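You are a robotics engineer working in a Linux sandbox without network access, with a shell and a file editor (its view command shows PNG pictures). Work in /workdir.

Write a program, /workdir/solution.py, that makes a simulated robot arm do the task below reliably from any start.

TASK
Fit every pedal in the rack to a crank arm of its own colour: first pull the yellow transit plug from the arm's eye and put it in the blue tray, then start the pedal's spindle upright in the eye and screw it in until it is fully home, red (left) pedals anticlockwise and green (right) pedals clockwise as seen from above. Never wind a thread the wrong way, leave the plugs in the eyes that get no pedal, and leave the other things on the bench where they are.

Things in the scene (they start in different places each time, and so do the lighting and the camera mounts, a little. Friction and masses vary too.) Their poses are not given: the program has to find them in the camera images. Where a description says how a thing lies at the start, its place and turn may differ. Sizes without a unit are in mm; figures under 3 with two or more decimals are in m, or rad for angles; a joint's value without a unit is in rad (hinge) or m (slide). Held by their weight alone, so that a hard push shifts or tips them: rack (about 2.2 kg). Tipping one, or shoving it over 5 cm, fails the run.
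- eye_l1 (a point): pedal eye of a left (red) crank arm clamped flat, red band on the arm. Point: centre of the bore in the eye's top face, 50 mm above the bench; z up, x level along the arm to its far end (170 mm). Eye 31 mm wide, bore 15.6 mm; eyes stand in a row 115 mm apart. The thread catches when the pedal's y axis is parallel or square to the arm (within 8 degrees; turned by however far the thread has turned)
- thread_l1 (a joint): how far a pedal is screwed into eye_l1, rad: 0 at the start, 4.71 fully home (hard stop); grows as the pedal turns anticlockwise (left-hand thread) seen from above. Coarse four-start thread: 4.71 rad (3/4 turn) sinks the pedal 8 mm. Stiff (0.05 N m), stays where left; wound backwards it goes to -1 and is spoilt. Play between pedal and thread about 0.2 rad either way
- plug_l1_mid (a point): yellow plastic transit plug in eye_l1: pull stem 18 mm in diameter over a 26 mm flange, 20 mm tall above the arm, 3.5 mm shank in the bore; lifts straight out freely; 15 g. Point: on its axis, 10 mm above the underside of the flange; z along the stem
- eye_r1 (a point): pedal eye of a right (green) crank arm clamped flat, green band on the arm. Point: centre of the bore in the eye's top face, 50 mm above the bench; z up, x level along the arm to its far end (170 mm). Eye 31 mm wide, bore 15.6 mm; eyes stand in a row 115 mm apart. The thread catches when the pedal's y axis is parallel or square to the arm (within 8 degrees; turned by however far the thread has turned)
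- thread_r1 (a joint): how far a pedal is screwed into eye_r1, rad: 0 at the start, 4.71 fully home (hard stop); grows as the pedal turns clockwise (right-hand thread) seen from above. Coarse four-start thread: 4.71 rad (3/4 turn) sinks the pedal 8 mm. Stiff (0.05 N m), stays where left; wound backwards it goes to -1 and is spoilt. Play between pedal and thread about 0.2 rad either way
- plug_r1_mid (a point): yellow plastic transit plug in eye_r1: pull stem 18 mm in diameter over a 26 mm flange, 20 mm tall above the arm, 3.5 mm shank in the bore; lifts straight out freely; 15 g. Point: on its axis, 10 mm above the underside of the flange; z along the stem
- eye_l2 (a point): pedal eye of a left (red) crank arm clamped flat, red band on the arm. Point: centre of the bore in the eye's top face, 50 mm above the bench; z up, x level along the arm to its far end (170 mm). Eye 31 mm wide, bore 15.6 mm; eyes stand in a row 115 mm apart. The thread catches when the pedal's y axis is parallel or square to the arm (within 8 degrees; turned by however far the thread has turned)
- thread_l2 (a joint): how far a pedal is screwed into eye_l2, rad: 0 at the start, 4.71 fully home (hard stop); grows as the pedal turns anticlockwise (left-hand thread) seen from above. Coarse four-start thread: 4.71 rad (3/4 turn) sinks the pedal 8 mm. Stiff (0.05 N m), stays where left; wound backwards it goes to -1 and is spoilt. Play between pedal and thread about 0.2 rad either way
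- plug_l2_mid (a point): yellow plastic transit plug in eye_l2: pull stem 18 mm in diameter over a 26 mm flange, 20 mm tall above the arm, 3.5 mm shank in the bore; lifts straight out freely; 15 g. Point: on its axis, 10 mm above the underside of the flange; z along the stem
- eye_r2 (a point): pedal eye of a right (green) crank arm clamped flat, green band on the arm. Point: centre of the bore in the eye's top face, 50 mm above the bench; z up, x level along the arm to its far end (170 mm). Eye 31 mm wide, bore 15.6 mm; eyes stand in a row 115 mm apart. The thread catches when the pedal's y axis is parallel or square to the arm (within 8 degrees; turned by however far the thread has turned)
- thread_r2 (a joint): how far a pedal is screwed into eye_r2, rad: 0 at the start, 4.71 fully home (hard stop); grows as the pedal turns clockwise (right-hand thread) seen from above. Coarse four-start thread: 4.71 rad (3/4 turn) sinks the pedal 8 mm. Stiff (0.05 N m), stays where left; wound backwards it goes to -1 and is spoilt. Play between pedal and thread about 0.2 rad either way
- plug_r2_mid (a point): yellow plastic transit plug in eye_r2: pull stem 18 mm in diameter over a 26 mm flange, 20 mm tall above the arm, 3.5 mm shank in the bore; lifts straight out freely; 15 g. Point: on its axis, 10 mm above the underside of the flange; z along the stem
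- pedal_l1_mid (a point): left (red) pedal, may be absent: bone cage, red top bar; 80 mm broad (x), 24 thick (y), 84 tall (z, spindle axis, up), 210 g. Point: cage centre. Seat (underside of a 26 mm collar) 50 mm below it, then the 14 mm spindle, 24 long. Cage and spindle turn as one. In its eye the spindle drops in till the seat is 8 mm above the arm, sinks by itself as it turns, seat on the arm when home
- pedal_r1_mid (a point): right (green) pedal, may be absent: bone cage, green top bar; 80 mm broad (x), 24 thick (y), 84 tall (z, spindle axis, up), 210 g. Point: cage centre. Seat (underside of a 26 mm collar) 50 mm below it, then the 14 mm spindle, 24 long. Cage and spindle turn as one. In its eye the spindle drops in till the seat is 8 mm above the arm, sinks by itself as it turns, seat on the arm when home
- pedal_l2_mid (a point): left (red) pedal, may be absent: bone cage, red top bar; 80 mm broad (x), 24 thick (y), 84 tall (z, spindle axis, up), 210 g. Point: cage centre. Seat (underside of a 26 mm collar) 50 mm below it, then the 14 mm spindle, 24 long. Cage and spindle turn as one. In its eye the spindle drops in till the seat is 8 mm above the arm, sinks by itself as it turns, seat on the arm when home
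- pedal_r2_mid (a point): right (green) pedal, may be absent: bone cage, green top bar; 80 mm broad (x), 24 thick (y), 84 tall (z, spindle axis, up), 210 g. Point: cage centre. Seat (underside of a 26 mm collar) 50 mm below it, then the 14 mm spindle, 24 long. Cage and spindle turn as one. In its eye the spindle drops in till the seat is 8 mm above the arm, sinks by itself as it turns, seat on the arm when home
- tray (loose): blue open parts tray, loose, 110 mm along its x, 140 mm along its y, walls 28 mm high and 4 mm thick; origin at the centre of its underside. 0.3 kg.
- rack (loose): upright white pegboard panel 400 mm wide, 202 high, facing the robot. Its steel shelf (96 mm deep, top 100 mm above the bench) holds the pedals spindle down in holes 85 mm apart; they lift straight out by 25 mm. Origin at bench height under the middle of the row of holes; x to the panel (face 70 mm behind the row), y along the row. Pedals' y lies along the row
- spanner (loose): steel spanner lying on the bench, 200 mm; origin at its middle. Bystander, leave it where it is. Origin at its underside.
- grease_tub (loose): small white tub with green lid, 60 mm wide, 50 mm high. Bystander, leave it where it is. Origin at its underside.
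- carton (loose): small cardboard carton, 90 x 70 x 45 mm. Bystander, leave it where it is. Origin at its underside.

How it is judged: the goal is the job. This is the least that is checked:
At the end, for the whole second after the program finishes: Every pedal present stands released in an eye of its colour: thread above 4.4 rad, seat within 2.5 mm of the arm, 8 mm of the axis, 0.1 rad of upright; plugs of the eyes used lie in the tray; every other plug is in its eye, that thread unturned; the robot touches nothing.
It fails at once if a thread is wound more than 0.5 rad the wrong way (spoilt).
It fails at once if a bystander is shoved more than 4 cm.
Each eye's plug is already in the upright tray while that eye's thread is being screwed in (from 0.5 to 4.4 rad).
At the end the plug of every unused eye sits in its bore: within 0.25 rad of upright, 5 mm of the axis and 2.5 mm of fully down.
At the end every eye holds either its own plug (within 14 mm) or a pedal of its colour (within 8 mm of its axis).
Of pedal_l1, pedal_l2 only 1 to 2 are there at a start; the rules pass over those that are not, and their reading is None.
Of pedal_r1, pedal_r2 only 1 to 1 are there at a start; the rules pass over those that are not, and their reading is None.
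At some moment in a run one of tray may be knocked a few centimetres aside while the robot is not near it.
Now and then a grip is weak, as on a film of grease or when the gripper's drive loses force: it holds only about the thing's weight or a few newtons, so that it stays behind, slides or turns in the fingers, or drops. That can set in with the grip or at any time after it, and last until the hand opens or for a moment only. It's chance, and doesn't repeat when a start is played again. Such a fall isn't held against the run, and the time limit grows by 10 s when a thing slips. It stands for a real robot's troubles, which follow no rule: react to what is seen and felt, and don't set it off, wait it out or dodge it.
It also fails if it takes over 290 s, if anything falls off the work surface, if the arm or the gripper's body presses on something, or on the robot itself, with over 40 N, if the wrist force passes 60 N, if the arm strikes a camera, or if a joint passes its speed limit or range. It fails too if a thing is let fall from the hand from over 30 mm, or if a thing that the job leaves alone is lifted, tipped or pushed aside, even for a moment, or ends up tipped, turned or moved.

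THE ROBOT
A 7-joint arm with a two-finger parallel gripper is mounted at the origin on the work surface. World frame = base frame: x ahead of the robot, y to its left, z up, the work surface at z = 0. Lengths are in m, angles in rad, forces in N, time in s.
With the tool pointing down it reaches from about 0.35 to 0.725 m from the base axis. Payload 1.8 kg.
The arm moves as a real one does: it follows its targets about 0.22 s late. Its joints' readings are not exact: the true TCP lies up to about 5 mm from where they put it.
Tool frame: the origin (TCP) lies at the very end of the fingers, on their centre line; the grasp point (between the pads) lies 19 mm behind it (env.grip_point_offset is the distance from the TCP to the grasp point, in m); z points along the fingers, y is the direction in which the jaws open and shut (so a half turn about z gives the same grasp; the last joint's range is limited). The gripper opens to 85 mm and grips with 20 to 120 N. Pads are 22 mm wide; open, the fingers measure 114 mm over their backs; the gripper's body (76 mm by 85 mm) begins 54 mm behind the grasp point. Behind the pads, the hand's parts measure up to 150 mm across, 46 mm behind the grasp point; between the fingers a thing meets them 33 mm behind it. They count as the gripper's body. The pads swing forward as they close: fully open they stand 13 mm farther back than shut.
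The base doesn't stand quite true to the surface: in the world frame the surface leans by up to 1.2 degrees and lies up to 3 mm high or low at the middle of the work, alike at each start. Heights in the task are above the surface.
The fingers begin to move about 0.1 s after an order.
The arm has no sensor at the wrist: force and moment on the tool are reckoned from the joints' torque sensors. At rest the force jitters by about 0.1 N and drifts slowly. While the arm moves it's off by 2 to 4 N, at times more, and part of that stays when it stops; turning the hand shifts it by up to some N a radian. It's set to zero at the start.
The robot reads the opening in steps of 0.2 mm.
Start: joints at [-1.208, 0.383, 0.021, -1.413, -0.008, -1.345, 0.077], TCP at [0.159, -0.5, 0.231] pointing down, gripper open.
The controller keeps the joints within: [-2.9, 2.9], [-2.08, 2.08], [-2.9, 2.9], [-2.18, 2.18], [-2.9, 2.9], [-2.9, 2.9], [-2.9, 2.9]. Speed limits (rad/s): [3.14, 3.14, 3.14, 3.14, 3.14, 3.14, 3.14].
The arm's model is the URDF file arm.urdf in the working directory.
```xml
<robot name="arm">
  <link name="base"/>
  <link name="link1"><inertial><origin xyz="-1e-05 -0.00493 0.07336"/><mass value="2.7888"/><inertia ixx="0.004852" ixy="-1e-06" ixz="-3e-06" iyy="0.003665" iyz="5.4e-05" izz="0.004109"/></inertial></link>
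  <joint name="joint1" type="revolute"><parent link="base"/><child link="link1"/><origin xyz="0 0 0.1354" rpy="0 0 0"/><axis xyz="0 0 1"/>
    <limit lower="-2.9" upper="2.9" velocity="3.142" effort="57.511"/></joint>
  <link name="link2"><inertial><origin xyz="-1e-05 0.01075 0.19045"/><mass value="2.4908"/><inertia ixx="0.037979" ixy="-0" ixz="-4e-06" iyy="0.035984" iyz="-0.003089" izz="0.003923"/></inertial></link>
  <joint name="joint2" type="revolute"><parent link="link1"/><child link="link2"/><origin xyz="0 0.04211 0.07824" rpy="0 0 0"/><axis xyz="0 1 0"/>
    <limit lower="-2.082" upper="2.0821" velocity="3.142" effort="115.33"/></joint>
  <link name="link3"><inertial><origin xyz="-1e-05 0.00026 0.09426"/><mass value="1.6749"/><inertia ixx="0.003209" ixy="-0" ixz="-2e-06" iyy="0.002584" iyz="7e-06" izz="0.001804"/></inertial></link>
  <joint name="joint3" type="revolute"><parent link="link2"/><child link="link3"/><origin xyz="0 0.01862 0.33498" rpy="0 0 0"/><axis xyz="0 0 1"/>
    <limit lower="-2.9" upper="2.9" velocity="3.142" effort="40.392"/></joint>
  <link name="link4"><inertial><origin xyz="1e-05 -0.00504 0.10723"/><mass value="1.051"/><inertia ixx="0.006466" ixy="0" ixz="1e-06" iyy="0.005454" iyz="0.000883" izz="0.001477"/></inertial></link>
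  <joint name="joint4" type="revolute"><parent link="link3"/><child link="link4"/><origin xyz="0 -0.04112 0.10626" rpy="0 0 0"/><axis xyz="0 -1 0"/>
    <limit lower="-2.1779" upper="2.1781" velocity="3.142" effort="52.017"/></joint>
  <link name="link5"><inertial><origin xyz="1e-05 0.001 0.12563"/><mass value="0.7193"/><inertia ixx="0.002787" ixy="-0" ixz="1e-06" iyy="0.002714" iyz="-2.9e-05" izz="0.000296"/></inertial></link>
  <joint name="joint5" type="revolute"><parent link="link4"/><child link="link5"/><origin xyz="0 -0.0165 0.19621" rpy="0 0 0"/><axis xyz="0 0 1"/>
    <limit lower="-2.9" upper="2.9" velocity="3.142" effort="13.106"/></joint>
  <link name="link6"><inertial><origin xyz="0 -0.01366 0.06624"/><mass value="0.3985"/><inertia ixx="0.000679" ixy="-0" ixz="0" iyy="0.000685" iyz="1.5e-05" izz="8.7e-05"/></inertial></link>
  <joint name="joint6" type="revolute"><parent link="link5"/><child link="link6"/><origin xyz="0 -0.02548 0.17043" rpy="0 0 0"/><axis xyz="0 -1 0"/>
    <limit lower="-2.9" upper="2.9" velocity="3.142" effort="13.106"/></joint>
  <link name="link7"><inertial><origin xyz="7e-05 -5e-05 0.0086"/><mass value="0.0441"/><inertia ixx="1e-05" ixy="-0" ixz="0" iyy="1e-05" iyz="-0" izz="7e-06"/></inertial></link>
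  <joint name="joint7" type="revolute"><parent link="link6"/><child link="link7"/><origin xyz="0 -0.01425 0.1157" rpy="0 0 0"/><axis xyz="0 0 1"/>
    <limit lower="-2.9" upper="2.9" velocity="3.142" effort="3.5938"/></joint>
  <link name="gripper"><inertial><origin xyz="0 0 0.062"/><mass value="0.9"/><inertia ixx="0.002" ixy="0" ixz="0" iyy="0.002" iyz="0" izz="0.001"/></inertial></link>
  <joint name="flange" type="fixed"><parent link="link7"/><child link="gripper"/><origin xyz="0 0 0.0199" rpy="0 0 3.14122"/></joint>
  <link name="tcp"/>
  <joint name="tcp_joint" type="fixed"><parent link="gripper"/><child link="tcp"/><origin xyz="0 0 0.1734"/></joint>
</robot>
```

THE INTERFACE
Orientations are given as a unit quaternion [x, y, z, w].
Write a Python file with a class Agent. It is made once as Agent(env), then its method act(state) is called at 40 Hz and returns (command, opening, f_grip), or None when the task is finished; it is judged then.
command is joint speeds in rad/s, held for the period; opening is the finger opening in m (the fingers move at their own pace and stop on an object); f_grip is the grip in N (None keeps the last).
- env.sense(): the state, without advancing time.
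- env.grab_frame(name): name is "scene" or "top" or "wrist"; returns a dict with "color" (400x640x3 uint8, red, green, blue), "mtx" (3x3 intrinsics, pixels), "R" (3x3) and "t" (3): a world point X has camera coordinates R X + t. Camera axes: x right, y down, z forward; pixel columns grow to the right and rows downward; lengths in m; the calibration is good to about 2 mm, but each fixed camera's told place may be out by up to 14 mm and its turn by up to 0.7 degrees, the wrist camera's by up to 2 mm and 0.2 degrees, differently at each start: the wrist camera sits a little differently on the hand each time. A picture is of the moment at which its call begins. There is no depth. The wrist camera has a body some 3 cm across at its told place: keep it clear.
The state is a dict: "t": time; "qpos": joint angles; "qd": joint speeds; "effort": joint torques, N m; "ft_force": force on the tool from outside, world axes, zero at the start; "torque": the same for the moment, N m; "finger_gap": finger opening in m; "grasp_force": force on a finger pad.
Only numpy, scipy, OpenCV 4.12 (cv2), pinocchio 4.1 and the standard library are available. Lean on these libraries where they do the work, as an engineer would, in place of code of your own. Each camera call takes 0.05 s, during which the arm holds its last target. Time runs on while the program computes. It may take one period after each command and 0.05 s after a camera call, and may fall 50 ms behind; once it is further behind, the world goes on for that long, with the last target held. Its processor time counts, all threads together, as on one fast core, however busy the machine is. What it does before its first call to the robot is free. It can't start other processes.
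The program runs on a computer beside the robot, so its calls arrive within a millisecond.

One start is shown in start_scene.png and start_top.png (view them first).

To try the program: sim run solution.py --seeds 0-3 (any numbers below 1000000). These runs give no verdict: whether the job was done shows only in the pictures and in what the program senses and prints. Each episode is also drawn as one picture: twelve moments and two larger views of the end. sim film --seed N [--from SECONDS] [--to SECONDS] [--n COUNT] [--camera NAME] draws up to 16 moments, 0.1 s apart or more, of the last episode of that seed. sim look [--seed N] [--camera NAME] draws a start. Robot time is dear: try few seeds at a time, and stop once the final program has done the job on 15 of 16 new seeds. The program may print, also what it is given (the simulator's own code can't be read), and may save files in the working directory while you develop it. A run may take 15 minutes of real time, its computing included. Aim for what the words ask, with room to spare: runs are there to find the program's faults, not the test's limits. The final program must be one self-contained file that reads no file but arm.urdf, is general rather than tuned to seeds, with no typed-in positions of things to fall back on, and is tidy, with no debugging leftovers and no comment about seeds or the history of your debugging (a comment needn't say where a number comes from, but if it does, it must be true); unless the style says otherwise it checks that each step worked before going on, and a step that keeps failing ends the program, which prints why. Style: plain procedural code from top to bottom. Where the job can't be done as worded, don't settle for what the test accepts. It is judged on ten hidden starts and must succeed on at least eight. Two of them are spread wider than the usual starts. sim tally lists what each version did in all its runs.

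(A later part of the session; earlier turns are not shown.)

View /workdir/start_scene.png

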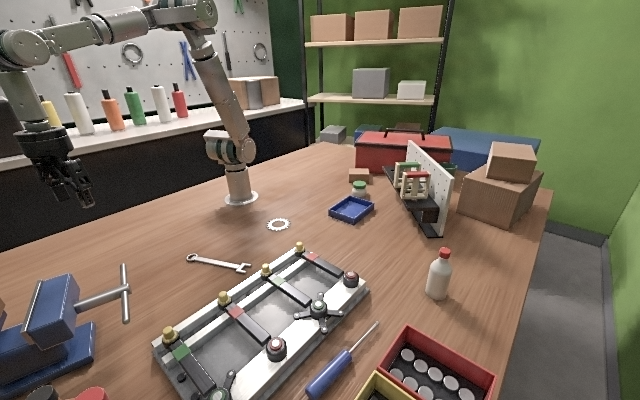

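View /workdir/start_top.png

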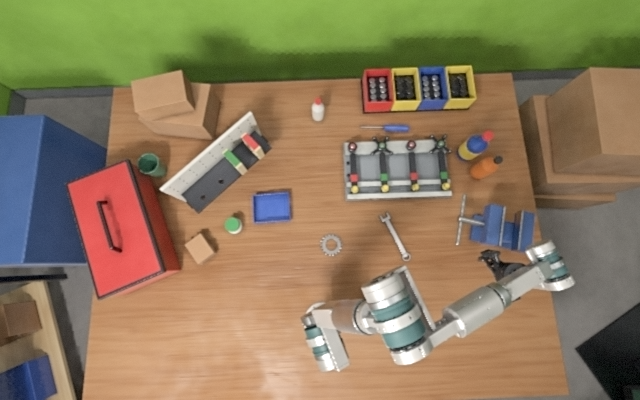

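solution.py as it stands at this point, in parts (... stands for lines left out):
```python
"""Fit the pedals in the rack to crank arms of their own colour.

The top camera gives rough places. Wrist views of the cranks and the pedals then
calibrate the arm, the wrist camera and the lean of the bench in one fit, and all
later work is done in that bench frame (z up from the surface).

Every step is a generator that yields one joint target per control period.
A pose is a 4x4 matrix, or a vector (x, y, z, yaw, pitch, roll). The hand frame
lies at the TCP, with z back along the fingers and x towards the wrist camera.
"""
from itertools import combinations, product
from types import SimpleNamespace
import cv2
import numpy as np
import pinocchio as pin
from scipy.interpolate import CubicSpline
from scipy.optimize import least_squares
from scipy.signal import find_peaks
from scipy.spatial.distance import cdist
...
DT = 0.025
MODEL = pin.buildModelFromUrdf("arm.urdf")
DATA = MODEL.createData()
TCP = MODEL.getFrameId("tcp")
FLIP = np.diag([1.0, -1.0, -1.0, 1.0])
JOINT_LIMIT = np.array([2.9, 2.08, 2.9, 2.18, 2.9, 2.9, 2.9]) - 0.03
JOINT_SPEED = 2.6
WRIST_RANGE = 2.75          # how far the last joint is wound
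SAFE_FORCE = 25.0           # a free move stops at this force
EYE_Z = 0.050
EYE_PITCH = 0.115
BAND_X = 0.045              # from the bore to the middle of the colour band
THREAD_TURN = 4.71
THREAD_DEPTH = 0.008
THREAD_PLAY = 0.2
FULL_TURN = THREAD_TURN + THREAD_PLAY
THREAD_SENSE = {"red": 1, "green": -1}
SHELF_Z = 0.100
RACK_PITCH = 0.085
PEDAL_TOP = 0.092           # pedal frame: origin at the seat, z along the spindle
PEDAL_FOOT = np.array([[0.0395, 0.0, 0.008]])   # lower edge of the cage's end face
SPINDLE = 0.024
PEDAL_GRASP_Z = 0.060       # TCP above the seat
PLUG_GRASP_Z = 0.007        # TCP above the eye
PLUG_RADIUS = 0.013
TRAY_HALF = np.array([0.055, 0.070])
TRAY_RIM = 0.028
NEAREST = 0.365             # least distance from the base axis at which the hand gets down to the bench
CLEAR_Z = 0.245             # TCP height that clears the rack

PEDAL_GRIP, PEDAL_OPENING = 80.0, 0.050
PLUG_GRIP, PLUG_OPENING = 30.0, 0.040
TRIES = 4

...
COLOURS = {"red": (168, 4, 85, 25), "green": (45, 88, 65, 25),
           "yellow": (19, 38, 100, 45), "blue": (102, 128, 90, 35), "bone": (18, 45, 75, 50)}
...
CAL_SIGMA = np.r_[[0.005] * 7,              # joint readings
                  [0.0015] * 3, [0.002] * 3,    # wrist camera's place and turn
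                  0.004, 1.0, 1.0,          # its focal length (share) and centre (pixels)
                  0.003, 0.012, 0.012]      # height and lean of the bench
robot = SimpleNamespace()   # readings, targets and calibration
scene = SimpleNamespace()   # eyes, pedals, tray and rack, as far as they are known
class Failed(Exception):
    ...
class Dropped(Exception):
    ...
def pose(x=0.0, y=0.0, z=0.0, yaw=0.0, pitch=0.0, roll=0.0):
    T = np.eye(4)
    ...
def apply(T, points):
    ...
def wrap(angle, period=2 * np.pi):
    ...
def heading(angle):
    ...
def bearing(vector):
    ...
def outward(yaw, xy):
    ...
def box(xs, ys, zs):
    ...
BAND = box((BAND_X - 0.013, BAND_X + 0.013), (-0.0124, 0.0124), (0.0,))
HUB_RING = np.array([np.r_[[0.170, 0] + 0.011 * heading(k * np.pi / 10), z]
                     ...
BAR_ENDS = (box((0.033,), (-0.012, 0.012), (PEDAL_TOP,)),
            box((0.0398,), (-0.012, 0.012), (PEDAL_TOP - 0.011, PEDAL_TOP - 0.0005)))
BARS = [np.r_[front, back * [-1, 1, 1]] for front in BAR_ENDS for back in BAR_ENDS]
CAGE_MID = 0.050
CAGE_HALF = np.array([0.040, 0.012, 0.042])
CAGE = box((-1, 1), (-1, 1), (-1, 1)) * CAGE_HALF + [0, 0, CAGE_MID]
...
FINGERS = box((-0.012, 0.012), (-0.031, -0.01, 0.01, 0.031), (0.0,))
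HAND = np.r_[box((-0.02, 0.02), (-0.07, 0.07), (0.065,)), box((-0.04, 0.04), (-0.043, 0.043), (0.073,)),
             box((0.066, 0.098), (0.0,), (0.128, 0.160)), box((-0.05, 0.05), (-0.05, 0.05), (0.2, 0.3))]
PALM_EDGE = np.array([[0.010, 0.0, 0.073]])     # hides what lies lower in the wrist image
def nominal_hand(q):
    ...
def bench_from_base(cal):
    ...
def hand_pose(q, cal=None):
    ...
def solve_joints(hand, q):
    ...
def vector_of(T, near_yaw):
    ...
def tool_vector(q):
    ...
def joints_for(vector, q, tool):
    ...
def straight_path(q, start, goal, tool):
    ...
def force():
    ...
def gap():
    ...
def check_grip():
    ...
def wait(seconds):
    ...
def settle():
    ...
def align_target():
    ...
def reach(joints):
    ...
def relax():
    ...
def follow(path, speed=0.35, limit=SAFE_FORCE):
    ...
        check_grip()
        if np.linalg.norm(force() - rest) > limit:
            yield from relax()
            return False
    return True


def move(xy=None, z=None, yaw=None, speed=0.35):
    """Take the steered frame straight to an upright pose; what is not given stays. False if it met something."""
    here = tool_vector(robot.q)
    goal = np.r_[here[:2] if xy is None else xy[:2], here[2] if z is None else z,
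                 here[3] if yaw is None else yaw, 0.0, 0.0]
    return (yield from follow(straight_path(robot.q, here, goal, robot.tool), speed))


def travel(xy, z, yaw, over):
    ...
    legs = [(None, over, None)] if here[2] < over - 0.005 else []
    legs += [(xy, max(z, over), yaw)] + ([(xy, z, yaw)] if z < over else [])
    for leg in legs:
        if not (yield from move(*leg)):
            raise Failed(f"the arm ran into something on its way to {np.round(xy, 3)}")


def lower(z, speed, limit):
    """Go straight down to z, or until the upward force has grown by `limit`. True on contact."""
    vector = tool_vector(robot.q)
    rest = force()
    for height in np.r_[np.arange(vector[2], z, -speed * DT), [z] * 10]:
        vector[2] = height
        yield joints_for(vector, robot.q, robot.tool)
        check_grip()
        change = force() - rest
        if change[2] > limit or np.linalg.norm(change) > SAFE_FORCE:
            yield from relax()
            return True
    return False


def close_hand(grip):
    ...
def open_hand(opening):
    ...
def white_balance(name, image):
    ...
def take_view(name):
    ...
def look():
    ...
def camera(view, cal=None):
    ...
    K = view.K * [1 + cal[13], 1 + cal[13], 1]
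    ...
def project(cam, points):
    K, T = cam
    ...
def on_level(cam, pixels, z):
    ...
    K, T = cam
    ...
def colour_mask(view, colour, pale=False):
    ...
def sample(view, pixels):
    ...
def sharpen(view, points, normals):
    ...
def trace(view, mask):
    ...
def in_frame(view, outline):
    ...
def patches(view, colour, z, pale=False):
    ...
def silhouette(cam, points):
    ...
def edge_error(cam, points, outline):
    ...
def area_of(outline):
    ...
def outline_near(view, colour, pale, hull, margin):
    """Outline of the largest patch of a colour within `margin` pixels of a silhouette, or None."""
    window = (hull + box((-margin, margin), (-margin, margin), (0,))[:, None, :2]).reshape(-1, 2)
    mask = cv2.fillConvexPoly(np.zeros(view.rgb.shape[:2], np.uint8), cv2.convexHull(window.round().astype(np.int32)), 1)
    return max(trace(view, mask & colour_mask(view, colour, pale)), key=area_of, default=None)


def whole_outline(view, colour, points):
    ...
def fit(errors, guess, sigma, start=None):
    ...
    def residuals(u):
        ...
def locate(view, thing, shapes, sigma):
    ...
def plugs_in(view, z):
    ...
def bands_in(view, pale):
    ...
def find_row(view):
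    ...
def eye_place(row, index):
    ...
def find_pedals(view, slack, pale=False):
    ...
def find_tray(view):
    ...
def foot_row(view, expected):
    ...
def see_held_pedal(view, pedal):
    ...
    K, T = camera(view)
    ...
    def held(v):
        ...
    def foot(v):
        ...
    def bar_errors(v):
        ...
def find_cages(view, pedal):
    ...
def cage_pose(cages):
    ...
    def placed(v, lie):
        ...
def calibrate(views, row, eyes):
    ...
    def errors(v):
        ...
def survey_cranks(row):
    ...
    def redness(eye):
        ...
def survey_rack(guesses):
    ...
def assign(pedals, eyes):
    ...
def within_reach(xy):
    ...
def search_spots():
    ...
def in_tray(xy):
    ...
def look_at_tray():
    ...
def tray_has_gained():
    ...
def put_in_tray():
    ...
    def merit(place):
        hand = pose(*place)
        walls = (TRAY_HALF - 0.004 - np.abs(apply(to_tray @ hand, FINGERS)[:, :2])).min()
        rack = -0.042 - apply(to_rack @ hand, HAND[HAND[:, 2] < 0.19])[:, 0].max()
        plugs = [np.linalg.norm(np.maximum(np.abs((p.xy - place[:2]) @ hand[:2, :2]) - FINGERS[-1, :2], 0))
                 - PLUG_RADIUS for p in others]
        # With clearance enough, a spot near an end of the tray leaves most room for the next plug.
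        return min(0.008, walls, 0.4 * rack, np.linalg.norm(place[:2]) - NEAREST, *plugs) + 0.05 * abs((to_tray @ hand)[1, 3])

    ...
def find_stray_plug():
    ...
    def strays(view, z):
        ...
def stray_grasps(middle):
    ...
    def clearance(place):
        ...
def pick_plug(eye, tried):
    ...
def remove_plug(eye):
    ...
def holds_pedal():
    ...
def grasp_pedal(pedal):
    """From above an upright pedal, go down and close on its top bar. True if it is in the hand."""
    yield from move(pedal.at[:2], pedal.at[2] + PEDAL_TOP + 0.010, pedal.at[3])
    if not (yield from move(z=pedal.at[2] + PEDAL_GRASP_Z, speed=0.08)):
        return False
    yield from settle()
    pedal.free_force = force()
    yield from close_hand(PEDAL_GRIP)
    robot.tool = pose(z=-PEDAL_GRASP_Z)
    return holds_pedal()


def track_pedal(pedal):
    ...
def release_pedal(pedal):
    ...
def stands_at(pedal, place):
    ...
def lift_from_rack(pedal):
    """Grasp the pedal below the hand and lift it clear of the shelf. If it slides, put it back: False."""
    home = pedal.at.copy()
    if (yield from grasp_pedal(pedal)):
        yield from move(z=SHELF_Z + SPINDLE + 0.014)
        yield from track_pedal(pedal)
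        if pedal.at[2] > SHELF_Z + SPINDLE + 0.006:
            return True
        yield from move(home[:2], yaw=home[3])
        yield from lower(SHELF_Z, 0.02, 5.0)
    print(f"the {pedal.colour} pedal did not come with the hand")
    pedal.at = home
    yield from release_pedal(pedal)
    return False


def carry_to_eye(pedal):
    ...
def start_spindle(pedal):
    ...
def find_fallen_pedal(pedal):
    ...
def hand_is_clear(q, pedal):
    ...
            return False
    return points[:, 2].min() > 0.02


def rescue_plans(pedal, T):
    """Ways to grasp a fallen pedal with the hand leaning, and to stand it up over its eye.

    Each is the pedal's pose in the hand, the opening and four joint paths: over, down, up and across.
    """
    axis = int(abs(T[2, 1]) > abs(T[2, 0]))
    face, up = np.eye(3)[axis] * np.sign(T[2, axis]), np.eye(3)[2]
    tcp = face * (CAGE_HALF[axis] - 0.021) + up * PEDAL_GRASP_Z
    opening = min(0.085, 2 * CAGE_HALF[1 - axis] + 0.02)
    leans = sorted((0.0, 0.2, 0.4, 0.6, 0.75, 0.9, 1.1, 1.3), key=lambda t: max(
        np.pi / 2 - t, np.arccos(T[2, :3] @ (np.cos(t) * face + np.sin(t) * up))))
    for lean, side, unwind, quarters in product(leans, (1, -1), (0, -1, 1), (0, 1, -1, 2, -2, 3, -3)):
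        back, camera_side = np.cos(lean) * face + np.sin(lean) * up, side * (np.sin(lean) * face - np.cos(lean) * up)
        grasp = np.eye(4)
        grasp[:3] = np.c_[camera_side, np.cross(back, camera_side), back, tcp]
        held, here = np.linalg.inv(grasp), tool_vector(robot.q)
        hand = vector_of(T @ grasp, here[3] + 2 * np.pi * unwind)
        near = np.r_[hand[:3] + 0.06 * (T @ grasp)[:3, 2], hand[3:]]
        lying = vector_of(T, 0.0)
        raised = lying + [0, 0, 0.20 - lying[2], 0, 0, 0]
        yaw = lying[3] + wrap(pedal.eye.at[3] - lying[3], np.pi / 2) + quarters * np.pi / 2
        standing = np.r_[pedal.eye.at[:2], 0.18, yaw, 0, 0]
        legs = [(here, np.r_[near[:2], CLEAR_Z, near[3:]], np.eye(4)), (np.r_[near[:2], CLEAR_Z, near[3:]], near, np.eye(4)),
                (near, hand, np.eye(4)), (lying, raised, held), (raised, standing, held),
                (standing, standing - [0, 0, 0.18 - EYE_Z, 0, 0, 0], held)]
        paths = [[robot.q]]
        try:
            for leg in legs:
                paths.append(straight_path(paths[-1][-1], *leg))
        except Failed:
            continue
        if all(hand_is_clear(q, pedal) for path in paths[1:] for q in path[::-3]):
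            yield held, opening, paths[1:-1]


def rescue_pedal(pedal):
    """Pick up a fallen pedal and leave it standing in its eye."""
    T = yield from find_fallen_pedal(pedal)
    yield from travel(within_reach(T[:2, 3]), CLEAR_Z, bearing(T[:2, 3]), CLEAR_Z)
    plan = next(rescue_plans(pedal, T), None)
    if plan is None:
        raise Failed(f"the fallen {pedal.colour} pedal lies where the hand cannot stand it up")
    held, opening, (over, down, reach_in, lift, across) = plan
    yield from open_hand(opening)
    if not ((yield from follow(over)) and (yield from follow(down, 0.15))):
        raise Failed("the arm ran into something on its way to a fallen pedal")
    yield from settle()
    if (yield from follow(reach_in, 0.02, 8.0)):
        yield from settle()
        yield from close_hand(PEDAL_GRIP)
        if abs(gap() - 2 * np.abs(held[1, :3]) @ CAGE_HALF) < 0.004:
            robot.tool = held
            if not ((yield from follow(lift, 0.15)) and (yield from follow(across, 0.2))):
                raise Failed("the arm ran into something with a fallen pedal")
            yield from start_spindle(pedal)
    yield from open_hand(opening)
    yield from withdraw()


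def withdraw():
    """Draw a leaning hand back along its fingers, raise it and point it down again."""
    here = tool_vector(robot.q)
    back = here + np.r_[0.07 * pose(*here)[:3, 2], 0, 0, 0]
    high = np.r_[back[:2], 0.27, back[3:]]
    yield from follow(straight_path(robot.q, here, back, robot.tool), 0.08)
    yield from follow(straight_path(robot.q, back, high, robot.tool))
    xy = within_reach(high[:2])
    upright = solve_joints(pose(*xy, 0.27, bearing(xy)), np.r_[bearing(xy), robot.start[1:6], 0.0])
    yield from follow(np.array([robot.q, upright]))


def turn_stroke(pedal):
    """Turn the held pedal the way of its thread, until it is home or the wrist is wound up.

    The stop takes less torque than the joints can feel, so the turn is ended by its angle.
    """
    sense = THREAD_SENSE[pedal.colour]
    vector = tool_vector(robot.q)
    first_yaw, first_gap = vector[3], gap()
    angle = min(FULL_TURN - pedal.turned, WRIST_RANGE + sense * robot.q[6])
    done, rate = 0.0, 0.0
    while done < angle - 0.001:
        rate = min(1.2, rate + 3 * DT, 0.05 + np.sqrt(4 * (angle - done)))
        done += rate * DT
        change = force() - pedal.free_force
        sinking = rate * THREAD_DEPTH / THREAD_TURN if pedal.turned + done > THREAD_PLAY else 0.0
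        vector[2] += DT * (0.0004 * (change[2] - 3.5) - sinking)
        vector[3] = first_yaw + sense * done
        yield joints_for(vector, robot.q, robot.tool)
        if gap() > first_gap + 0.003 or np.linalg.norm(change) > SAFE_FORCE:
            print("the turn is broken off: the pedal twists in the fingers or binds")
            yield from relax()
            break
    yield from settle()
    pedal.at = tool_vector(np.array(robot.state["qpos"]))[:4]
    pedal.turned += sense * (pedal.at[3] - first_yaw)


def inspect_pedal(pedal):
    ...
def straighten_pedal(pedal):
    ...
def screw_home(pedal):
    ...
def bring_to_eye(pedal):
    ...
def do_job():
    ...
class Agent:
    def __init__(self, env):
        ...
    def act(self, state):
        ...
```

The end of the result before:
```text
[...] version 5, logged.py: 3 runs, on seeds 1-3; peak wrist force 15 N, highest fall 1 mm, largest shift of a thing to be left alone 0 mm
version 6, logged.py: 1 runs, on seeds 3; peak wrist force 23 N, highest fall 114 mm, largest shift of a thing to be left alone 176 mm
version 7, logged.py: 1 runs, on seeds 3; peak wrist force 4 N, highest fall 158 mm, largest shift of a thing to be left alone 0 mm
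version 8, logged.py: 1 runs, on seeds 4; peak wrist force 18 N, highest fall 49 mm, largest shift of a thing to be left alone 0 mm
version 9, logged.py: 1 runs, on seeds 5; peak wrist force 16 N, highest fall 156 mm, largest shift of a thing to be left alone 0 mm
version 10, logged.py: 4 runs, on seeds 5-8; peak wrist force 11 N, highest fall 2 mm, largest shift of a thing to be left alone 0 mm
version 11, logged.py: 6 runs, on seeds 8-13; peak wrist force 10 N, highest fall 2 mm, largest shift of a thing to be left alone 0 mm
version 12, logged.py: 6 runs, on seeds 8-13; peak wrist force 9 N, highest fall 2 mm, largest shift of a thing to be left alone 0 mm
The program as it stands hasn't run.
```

```bash
cd /workdir && sed -n 1198,1230p solution.py; awk 'length>120{print NR": "length}' solution.py; cat dev/tail.py; python -m pyflakes solution.py 2>&1 | head
```

```text
    # The eye farthest from the rack comes first, so that no pedal is carried over a fitted one.
    for pedal in sorted(scene.pedals, key=lambda pedal: -np.linalg.norm(pedal.eye.at[:2] - scene.rack[:2])):
        yield from bring_to_eye(pedal)
        yield from screw_home(pedal)
    yield from move(z=CLEAR_Z)
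    yield from settle()
    print("all pedals are home")


class Agent:
    def __init__(self, env):
        robot.env, robot.state = env, env.sense()
        robot.q = robot.start = np.array(robot.state["qpos"])
        robot.cal, robot.tool = np.zeros(len(CAL_SIGMA)), np.eye(4)
        robot.opening, robot.grip, robot.held_gap = 0.085, PLUG_GRIP, None
        robot.gains = {}
        self.job = do_job()

    def act(self, state):
        robot.state = state
        try:
            target = next(self.job)
        except StopIteration:
            return None
        except Failed as reason:
            print("giving up:", reason)
            return None
        step = target - robot.q
        step = step / max(1.0, np.abs(step).max() / (JOINT_SPEED * DT))
        robot.q = robot.q + step
        return step / DT, robot.opening, robot.grip
443: 121
770: 126
1016: 125

# ---- development logging
import pickle, builtins, hashlib, traceback
np.set_printoptions(precision=4,suppress=True,linewidth=200)
def print(*a): builtins.print('%.1f'%robot.state['t'],*a)
_L=[];_V=[];_tv=take_view
def take_view(name):
    v=_tv(name);d=dict(vars(v));d['rgb']=v.rgb.astype(np.uint8);d.pop('hsv');d.update(t=robot.state['t'],name=name,cal=robot.cal.copy(),gap=gap());_V.append(d);return v
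_sh=see_held_pedal
def see_held_pedal(v,c):
    h=_sh(v,c)
    print('   held',None if h is None else (np.r_[h[:3,3]*1000,np.degrees(pin.rpy.matrixToRpy(h[:3,:3]))].round(1),'seat',((hand_pose(v.q)@h)[:3,3]*1000).round(1)))
    return h
_lo=locate
def locate(v,t,*a):
    b=t.at.copy();_V[-1].setdefault('loc',[]).append((t.colour,b,a));r=_lo(v,t,*a);print('   locate',t.colour,r,((t.at-b)*1000).round(1),(t.at*1000).round(1),[len(t.shape),t.shape[0,0]] if r else '');return r
_A=Agent
class Agent(_A):
    weak=False
    def act(s,st):
        try: r=_A.act(s,st)
        except Exception: builtins.print(traceback.format_exc()); r=None
        _L.append((st,robot.q,robot.opening))
        w=robot.opening==0 and len(_L)>45 and all(a[2]==0 for a in _L[-40:]) and st['grasp_force']<.6*robot.grip
        if w!=s.weak: print('   WEAK' if w else '   weak ends',round(st['grasp_force'],1),round(gap()*1000,1))
        s.weak=w
        if r is None:
            n='dev/run_'+hashlib.md5(_V[0]['told'].round(3).tobytes()).hexdigest()[:4]+'.pkl'
            print(n,robot.cal);pickle.dump((_L,_V),open(n,'wb'))
        return r
```

```bash
cd /workdir && cat > /tmp/e.py <<'EOF'
exec(open('/workdir/dev/ed.py').read())
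rep("""The top camera gives rough places. Wrist views of the cranks and the pedals then
calibrate the arm, the wrist camera and the lean of the bench in one fit, and all
later work is done in that bench frame (z up from the surface).""",
"""The top camera gives rough places. Wrist views of the cranks then calibrate the
arm, the wrist camera and the lean of the bench in one fit, and all later work is
done in that bench frame (z up from the surface). The plugs go to the tray first;
then each pedal is carried to its eye, screwed in and checked with the camera.""")
rep("NEAREST = 0.365 ","NEAREST = 0.383 ")
rep("and four joint paths: over, down, up and across.","and five joint paths: over, down, in, up and across.")
rep("""    mask = cv2.fillConvexPoly(np.zeros(view.rgb.shape[:2], np.uint8), cv2.convexHull(window.round().astype(np.int32)), 1)
""","""    mask = np.zeros(view.rgb.shape[:2], np.uint8)
    cv2.fillConvexPoly(mask, cv2.convexHull(window.round().astype(np.int32)), 1)
""")
rep("""        # With clearance enough, a spot near an end of the tray leaves most room for the next plug.
        return min(0.008, walls, 0.4 * rack, np.linalg.norm(place[:2]) - NEAREST, *plugs) + 0.05 * abs((to_tray @ hand)[1, 3])
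""","""        clearance = min(walls, 0.4 * rack, np.linalg.norm(place[:2]) - NEAREST, *plugs)
        # With clearance enough, a spot near an end of the tray leaves most room for the next plug.
        return min(0.008, clearance) + 0.05 * abs((to_tray @ hand)[1, 3])
""")
rep("""        legs = [(here, np.r_[near[:2], CLEAR_Z, near[3:]], np.eye(4)), (np.r_[near[:2], CLEAR_Z, near[3:]], near, np.eye(4)),
                (near, hand, np.eye(4)), (lying, raised, held), (raised, standing, held),
""","""        above = np.r_[near[:2], CLEAR_Z, near[3:]]
        legs = [(here, above, np.eye(4)), (above, near, np.eye(4)), (near, hand, np.eye(4)),
                (lying, raised, held), (raised, standing, held),
""")
between("def move(xy=None","def lower(",'''def try_move(xy=None, z=None, yaw=None, speed=0.35):
    """Take the steered frame straight to an upright pose; what is not given stays. False if it met something."""
    here = tool_vector(robot.q)
    goal = np.r_[here[:2] if xy is None else xy[:2], here[2] if z is None else z,
                 here[3] if yaw is None else yaw, 0.0, 0.0]
    return (yield from follow(straight_path(robot.q, here, goal, robot.tool), speed))


def require_free(motion):
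    if not (yield from motion):
        raise Failed(f"the arm ran into something at {np.round(hand_pose(robot.q)[:3, 3], 3)}")


def move(xy=None, z=None, yaw=None, speed=0.35):
    yield from require_free(try_move(xy, z, yaw, speed))


def travel(xy, z, yaw, over):
    """Go to a pose without dipping below the height `over` on the way."""
    if tool_vector(robot.q)[2] < over - 0.005:
        yield from move(z=over)
    yield from move(xy, max(z, over), yaw)
    if z < over:
        yield from move(xy, z, yaw)


''')
rep("if not (yield from move(z=pedal.at[2] + PEDAL_GRASP_Z, speed=0.08)):","if not (yield from try_move(z=pedal.at[2] + PEDAL_GRASP_Z, speed=0.08)):")
rep("""        yield from move(z=SHELF_Z + SPINDLE + 0.014)
        yield from track_pedal(pedal)
        if pedal.at[2] > SHELF_Z + SPINDLE + 0.006:
""","""        lifted = yield from try_move(z=SHELF_Z + SPINDLE + 0.014)
        yield from track_pedal(pedal)
        if lifted and pedal.at[2] > SHELF_Z + SPINDLE + 0.006:
""")
rep("If it slides, put it back: False.","If it stays behind, put it back: False.")
rep("""    if not ((yield from follow(over)) and (yield from follow(down, 0.15))):
        raise Failed("the arm ran into something on its way to a fallen pedal")
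""","""    yield from require_free(follow(over))
    yield from require_free(follow(down, 0.15))
""")
rep("""            if not ((yield from follow(lift, 0.15)) and (yield from follow(across, 0.2))):
                raise Failed("the arm ran into something with a fallen pedal")
""","""            yield from require_free(follow(lift, 0.15))
            yield from require_free(follow(across, 0.2))
""")
between("    high = np.r_[back[:2], 0.27","def turn_stroke",'''    high = np.r_[back[:2], CLEAR_Z, back[3:]]
    yield from require_free(follow(straight_path(robot.q, here, back, robot.tool), 0.08))
    yield from require_free(follow(straight_path(robot.q, back, high, robot.tool)))
    xy = within_reach(high[:2])
    upright = solve_joints(pose(*xy, 0.27, bearing(xy)), np.r_[bearing(xy), robot.start[1:6], 0.0])
    if upright is None:
        raise Failed("the hand cannot be pointed down again")
    yield from require_free(follow(np.array([robot.q, upright])))


''')
save()
EOF
python /tmp/e.py; awk 'length>120{print NR": "length}' solution.py; grep -n "back = here" -A3 solution.py
python - <<'EOF'
import ast,re
s=open('/workdir/solution.py').read()
t=ast.parse(s)
names=[n.name for n in t.body if isinstance(n,(ast.FunctionDef,ast.ClassDef))]
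for n in t.body:
    if isinstance(n,ast.Assign):
        names+= [x.id for x in ast.walk(n.targets[0]) if isinstance(x,ast.Name)]
    if isinstance(n,(ast.Import,ast.ImportFrom)): names+=[a.asname or a.name for a in n.names]
print([n for n in names if len(re.findall(r'\b'+n+r'\b',s))<2])
EOF
```

```text
1068:    back = here + np.r_[0.07 * pose(*here)[:3, 2], 0, 0, 0]
1069-    high = np.r_[back[:2], CLEAR_Z, back[3:]]
1070-    yield from require_free(follow(straight_path(robot.q, here, back, robot.tool), 0.08))
1071-    yield from require_free(follow(straight_path(robot.q, back, high, robot.tool)))
['Agent']
```

```bash
cd /workdir && sed -i 's/high = np.r_\[back\[:2\], CLEAR_Z, back\[3:\]\]/high = np.r_[back[:2], max(back[2], CLEAR_Z), back[3:]]/' solution.py && sim run solution.py --seeds 100-103
```

```text
seed 100: ran (97.24 s, 0.24 s of it while the program computed)
  peaks (forces smoothed over 0.04 s; joint_speed as a share of its limit): {'wrist_N': 6.91, 'joint_speed': 0.62}
  printed:
    calibrated on 26 sightings, median error 0.23 px
    pedals in the rack: red, green
    the plug of a red eye is in the tray
    the plug of a green eye is in the tray
    red pedal turned 2.68 rad, seat 4.3 mm above the arm
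    red pedal turned 4.84 rad, seat 0.4 mm above the arm
    green pedal turned 2.35 rad, seat 3.9 mm above the arm
    green pedal turned 4.85 rad, seat 0.6 mm above the arm
    all pedals are home
seed 101: ran (100.75 s, 0.25 s of it while the program computed)
  peaks (forces smoothed over 0.04 s; joint_speed as a share of its limit): {'wrist_N': 8.09, 'joint_speed': 0.64}
  printed:
    calibrated on 25 sightings, median error 0.20 px
    pedals in the rack: red, green
    the plug of a red eye is in the tray
    the plug of a green eye is in the tray
    red pedal turned 2.20 rad, seat 4.8 mm above the arm
    red pedal turned 4.81 rad, seat 0.4 mm above the arm
    green pedal turned 2.76 rad, seat 4.1 mm above the arm
    green pedal turned 4.83 rad, seat 0.4 mm above the arm
    all pedals are home
seed 102: ran (98.37 s, 0.19 s of it while the program computed)
  peaks (forces smoothed over 0.04 s; joint_speed as a share of its limit): {'wrist_N': 8.28, 'joint_speed': 0.62}
  printed:
    calibrated on 22 sightings, median error 0.32 px
    pedals in the rack: red, green
    the plug of a red eye is in the tray
    the plug of a green eye is in the tray
    green pedal turned 2.92 rad, seat 3.7 mm above the arm
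    green pedal turned 4.83 rad, seat 1.3 mm above the arm
    red pedal turned 2.50 rad, seat 4.3 mm above the arm
    red pedal turned 4.83 rad, seat 1.4 mm above the arm
    all pedals are home
seed 103: ran (140.48 s, 0.16 s of it while the program computed)
  peaks (forces smoothed over 0.04 s; joint_speed as a share of its limit): {'wrist_N': 6.14, 'joint_speed': 0.64}
  printed:
    calibrated on 26 sightings, median error 0.20 px
    pedals in the rack: red, red, green
    the plug of a red eye is in the tray
    the plug of a red eye is in the tray
    the plug of a green eye is in the tray
    green pedal turned 3.21 rad, seat 3.7 mm above the arm
    green pedal turned 4.84 rad, seat 0.4 mm above the arm
    red pedal turned 2.22 rad, seat 4.7 mm above the arm
    red pedal turned 4.84 rad, seat 0.9 mm above the arm
    red pedal turned 2.41 rad, seat 4.4 mm above the arm
    red pedal turned 4.84 rad, seat 0.8 mm above the arm
    all pedals are home
seed 100 drawn, picture: /workdir/pics/film_32_100.png
seed 101 drawn, picture: /workdir/pics/film_32_101.png
seed 102 drawn, picture: /workdir/pics/film_32_102.png
seed 103 drawn, picture: /workdir/pics/film_32_103.png
4 run
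```

View /workdir/pics/film_32_103.png

View /workdir/pics/film_32_102.png

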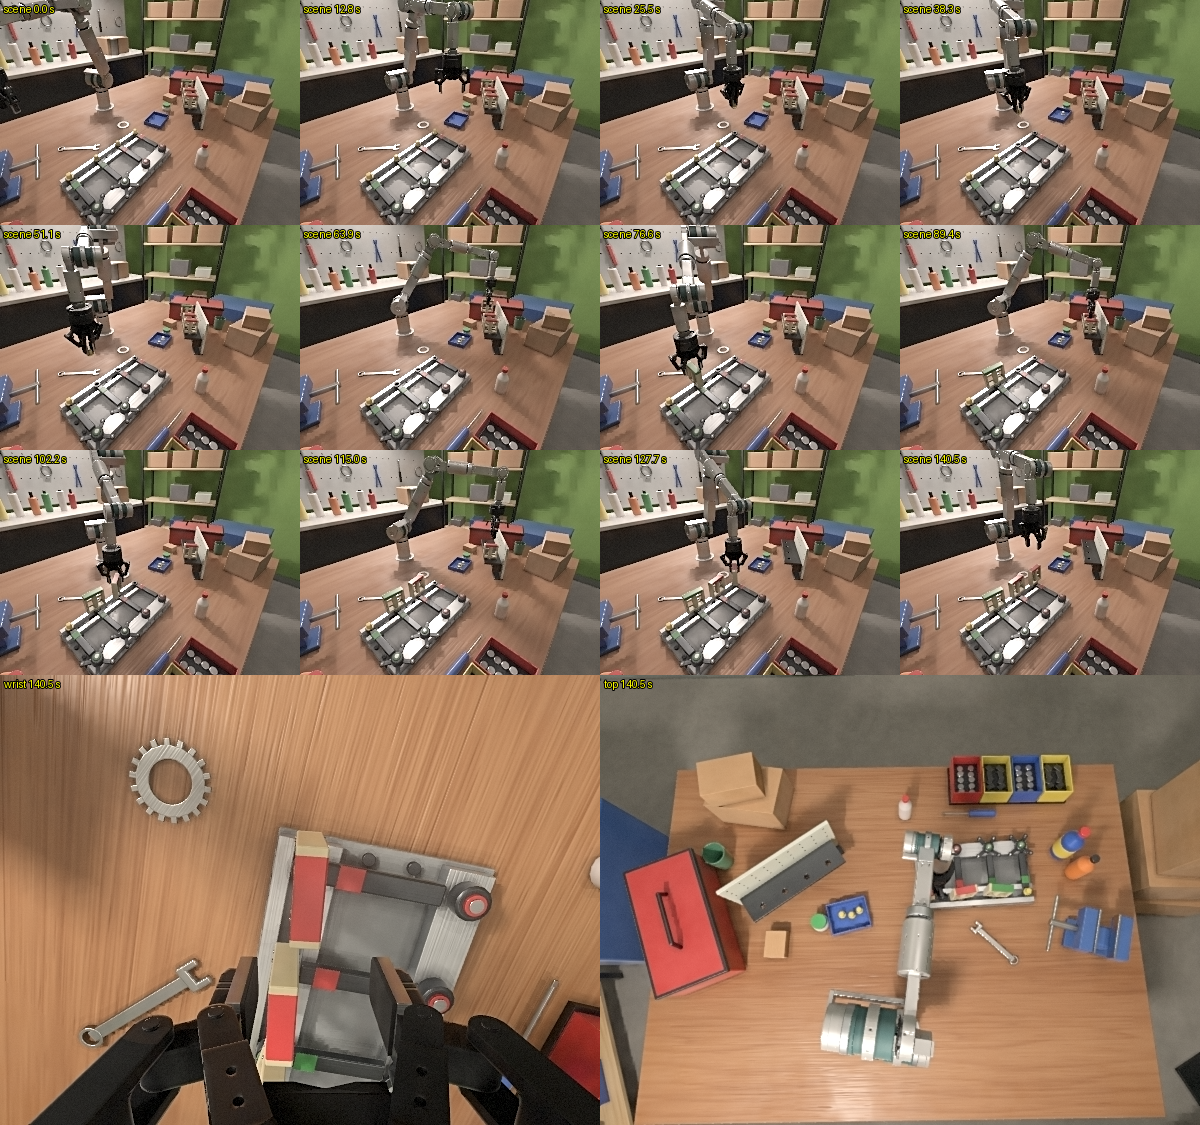

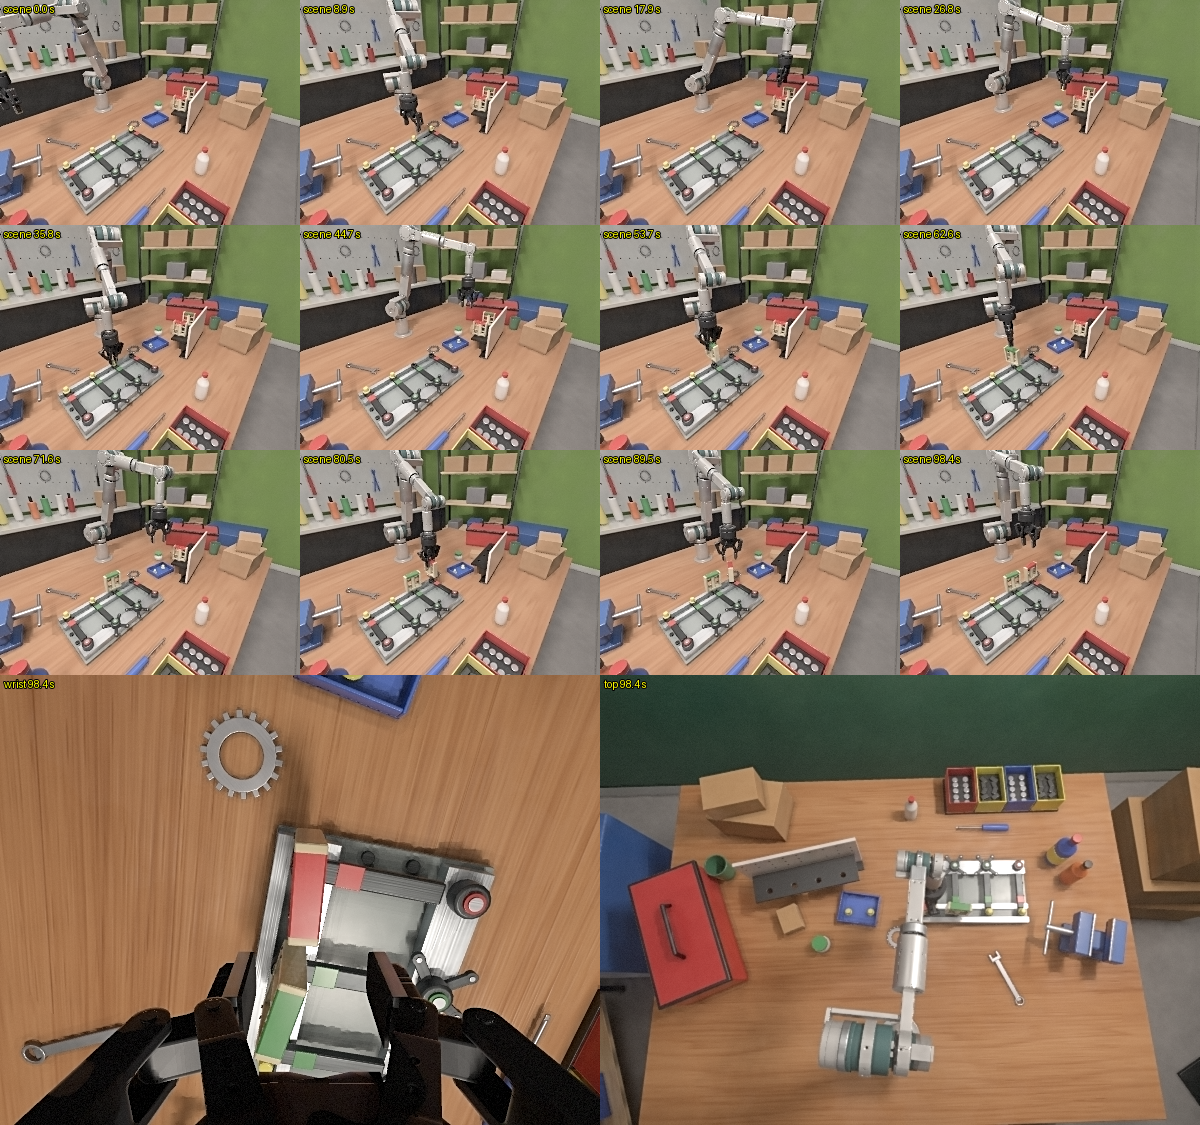

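```bash
cd /workdir && grep -B1 "pedal turned" dev/o1.txt | grep -v '^--' | cut -c1-120 | head -40; ls -la dev/*.pkl | head -30; cat dev/lib.py
```

```text
    65.0    locate green True [ -0.5  -0.    0.6 142.1] [ 477.1 -182.9   53.8  262.3] [4, np.float64(-0.033)]
    65.0 green pedal turned 2.92 rad, seat 3.8 mm above the arm
    70.6    locate green True [-0.   0.8  0.1 68.6] [  477.6  -182.1    51.2 -1644.5] [4, np.float64(-0.033)]
    70.6 green pedal turned 4.83 rad, seat 1.2 mm above the arm
    90.0    locate red True [   0.2    0.4   -0.4 -120.6] [ 467.4   47.6   54.  -322.4] [4, np.float64(-0.033)]
    90.0 red pedal turned 2.78 rad, seat 4.0 mm above the arm
    95.7    locate red True [ -0.1   0.2  -0.3 -90. ] [ 467.    47.5   50.7 1719.4] [4, np.float64(-0.033)]
    95.7 red pedal turned 4.82 rad, seat 0.7 mm above the arm
    76.3    locate green True [ -0.2  -0.1  -0.6 133.7] [ 436.6 -345.2   54.   -47.5] [6, np.float64(-0.033)]
    76.3 green pedal turned 3.24 rad, seat 4.1 mm above the arm
    81.6    locate green True [-0.1  0.3 -0.2 61.5] [  436.7  -344.9    51.7 -1654.9] [6, np.float64(-0.033)]
    81.6 green pedal turned 4.84 rad, seat 1.8 mm above the arm
    101.6    locate red True [  -0.3    0.6    0.3 -159.5] [ 431.3 -229.4   55.3 -943.6] [4, np.float64(-0.033)]
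    101.6 red pedal turned 2.15 rad, seat 5.3 mm above the arm
    107.9    locate red True [  0.   -0.5  -0.8 -66.1] [ 431.6 -230.5   50.5 1748.4] [4, np.float64(-0.033)]
    107.9 red pedal turned 4.84 rad, seat 0.5 mm above the arm
    127.3    locate red True [  -0.5    0.4    0.3 -132.1] [ 425.7 -114.4   54.9 -686.8] [4, np.float64(-0.033)]
    127.3 red pedal turned 2.41 rad, seat 5.0 mm above the arm
    133.4    locate red True [  0.   -0.7  -0.7 -69. ] [ 426.2 -115.6   50.6 1746.6] [4, np.float64(-0.033)]
    133.4 red pedal turned 4.84 rad, seat 0.7 mm above the arm
    64.0    locate green True [ -0.5  -0.1   2.7 125.1] [ 472.  -313.9   52.9   22.9] [4, np.float64(-0.033)]
    64.0 green pedal turned 3.08 rad, seat 3.0 mm above the arm
    69.5    locate green True [-0.1  0.2  0.2 66.4] [  472.4  -313.5    50.6 -1737.5] [4, np.float64(-0.033)]
    69.5 green pedal turned 4.84 rad, seat 0.7 mm above the arm
    88.9    locate red True [  -0.2   -0.2   -0.3 -139.4] [ 482.3  -83.6   53.9 -613. ] [4, np.float64(-0.033)]
    88.9 red pedal turned 2.57 rad, seat 4.0 mm above the arm
    94.8    locate red True [ -0.2   0.3   0.1 -71.7] [ 482.3  -83.1   50.7 1653.6] [4, np.float64(-0.033)]
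    94.8 red pedal turned 4.84 rad, seat 0.8 mm above the arm
    63.0    locate red True [  -0.5    0.7    1.  -137.3] [ 451.  -125.5   54.  -703.3] [4, np.float64(-0.033)]
    63.0 red pedal turned 2.50 rad, seat 4.0 mm above the arm
    69.0    locate red True [ -0.5  -0.5  -0.3 -75. ] [ 451.1 -126.7   50.3 1634.6] [4, np.float64(-0.033)]
    69.0 red pedal turned 4.84 rad, seat 0.3 mm above the arm
    89.1    locate green True [ -0.8  -0.5   0.9 153. ] [457.6 -11.7  54.6 612.6] [4, np.float64(-0.033)]
    89.1 green pedal turned 2.47 rad, seat 4.7 mm above the arm
    95.1    locate green True [ 0.2  0.7 -0.7 64.9] [  458.6   -10.4    50.4 -1763.3] [4, np.float64(-0.033)]
    95.1 green pedal turned 4.84 rad, seat 0.5 mm above the arm
    76.2    locate red True [  -0.2    0.2   -1.1 -169.4] [  518.2  -346.5    54.6 -1070. ] [4, np.float64(-0.033)]
    76.2 red pedal turned 2.11 rad, seat 4.6 mm above the arm
    82.5    locate red True [  0.    0.5   0.8 -74.3] [ 518.5 -346.2   51.3 1654.2] [4, np.float64(-0.033)]
    82.5 red pedal turned 4.83 rad, seat 1.4 mm above the arm
-rw-r--r-- 1 agent agent  2305160 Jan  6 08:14 dev/p0.pkl
-rw-r--r-- 1 agent agent 11334323 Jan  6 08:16 dev/p1.pkl
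-rw-r--r-- 1 agent agent 13976703 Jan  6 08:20 dev/p2.pkl
-rw-r--r-- 1 agent agent 29428669 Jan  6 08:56 dev/run_10a5.pkl
-rw-r--r-- 1 agent agent 29252182 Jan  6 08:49 dev/run_13b3.pkl
-rw-r--r-- 1 agent agent 31100953 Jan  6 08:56 dev/run_1ce1.pkl
-rw-r--r-- 1 agent agent 21758021 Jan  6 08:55 dev/run_3e57.pkl
-rw-r--r-- 1 agent agent 33450313 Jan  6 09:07 dev/run_458e.pkl
-rw-r--r-- 1 agent agent 48290763 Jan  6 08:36 dev/run_6596.pkl
-rw-r--r-- 1 agent agent 24987101 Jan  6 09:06 dev/run_6a48.pkl
-rw-r--r-- 1 agent agent 30136142 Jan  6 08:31 dev/run_7f42.pkl
-rw-r--r-- 1 agent agent 23329314 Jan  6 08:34 dev/run_a6d8.pkl
-rw-r--r-- 1 agent agent 24990671 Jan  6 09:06 dev/run_a9f6.pkl
-rw-r--r-- 1 agent agent 25005971 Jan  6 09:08 dev/run_b546.pkl
-rw-r--r-- 1 agent agent 35130879 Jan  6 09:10 dev/run_c930.pkl
-rw-r--r-- 1 agent agent 26281634 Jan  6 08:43 dev/run_drop1.pkl
-rw-r--r-- 1 agent agent 25773253 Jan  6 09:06 dev/run_f4bf.pkl
-rw-r--r-- 1 agent agent 26281634 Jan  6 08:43 dev/run_fa5d.pkl
import sys,pickle,os;os.chdir('/workdir');sys.path[:0]=['/workdir','/workdir/dev']
from solution import *
import solution as S
from plot import plot
np.set_printoptions(precision=4,suppress=True,linewidth=200)
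robot.cal=np.zeros(19);robot.tool=np.eye(4)
def load(n):
    L,V=pickle.load(open(f'dev/run_{n}.pkl','rb'));W=[]
    for d in V:
        v=SimpleNamespace(**d);v.hsv=cv2.cvtColor(v.rgb,cv2.COLOR_RGB2HSV);v.img=v.rgb[:,:,::-1].copy();v.rgb=v.rgb.astype(np.float32);W.append(v)
    return L,W
def sheet(V,fn='m.png',n=3):
    I=[]
    for v in V:
        i=v.img.copy();cv2.putText(i,'%.1f'%v.t,(5,20),0,.7,(0,255,255),2);I.append(i)
    I+=[I[0]*0]*(-len(I)%n);cv2.imwrite(fn,np.vstack([np.hstack(I[k:k+n]) for k in range(0,len(I),n)]))
def trace(L,a,b,fn='m2.png'):
    l=[x for x in L if a<x[0]['t']<b]
    plot([x[0]['t'] for x in l],[('F',[x[0]['ft_force'] for x in l]),('Tz',[x[0]['torque'][2] for x in l]),('gf',[x[0]['grasp_force'] for x in l]),('gap',[x[0]['finger_gap'] for x in l]),('z',[nominal_hand(x[0]['qpos'])[2,3] for x in l]),('q7',[x[0]['qpos'][6] for x in l])],fn,H=180)
```

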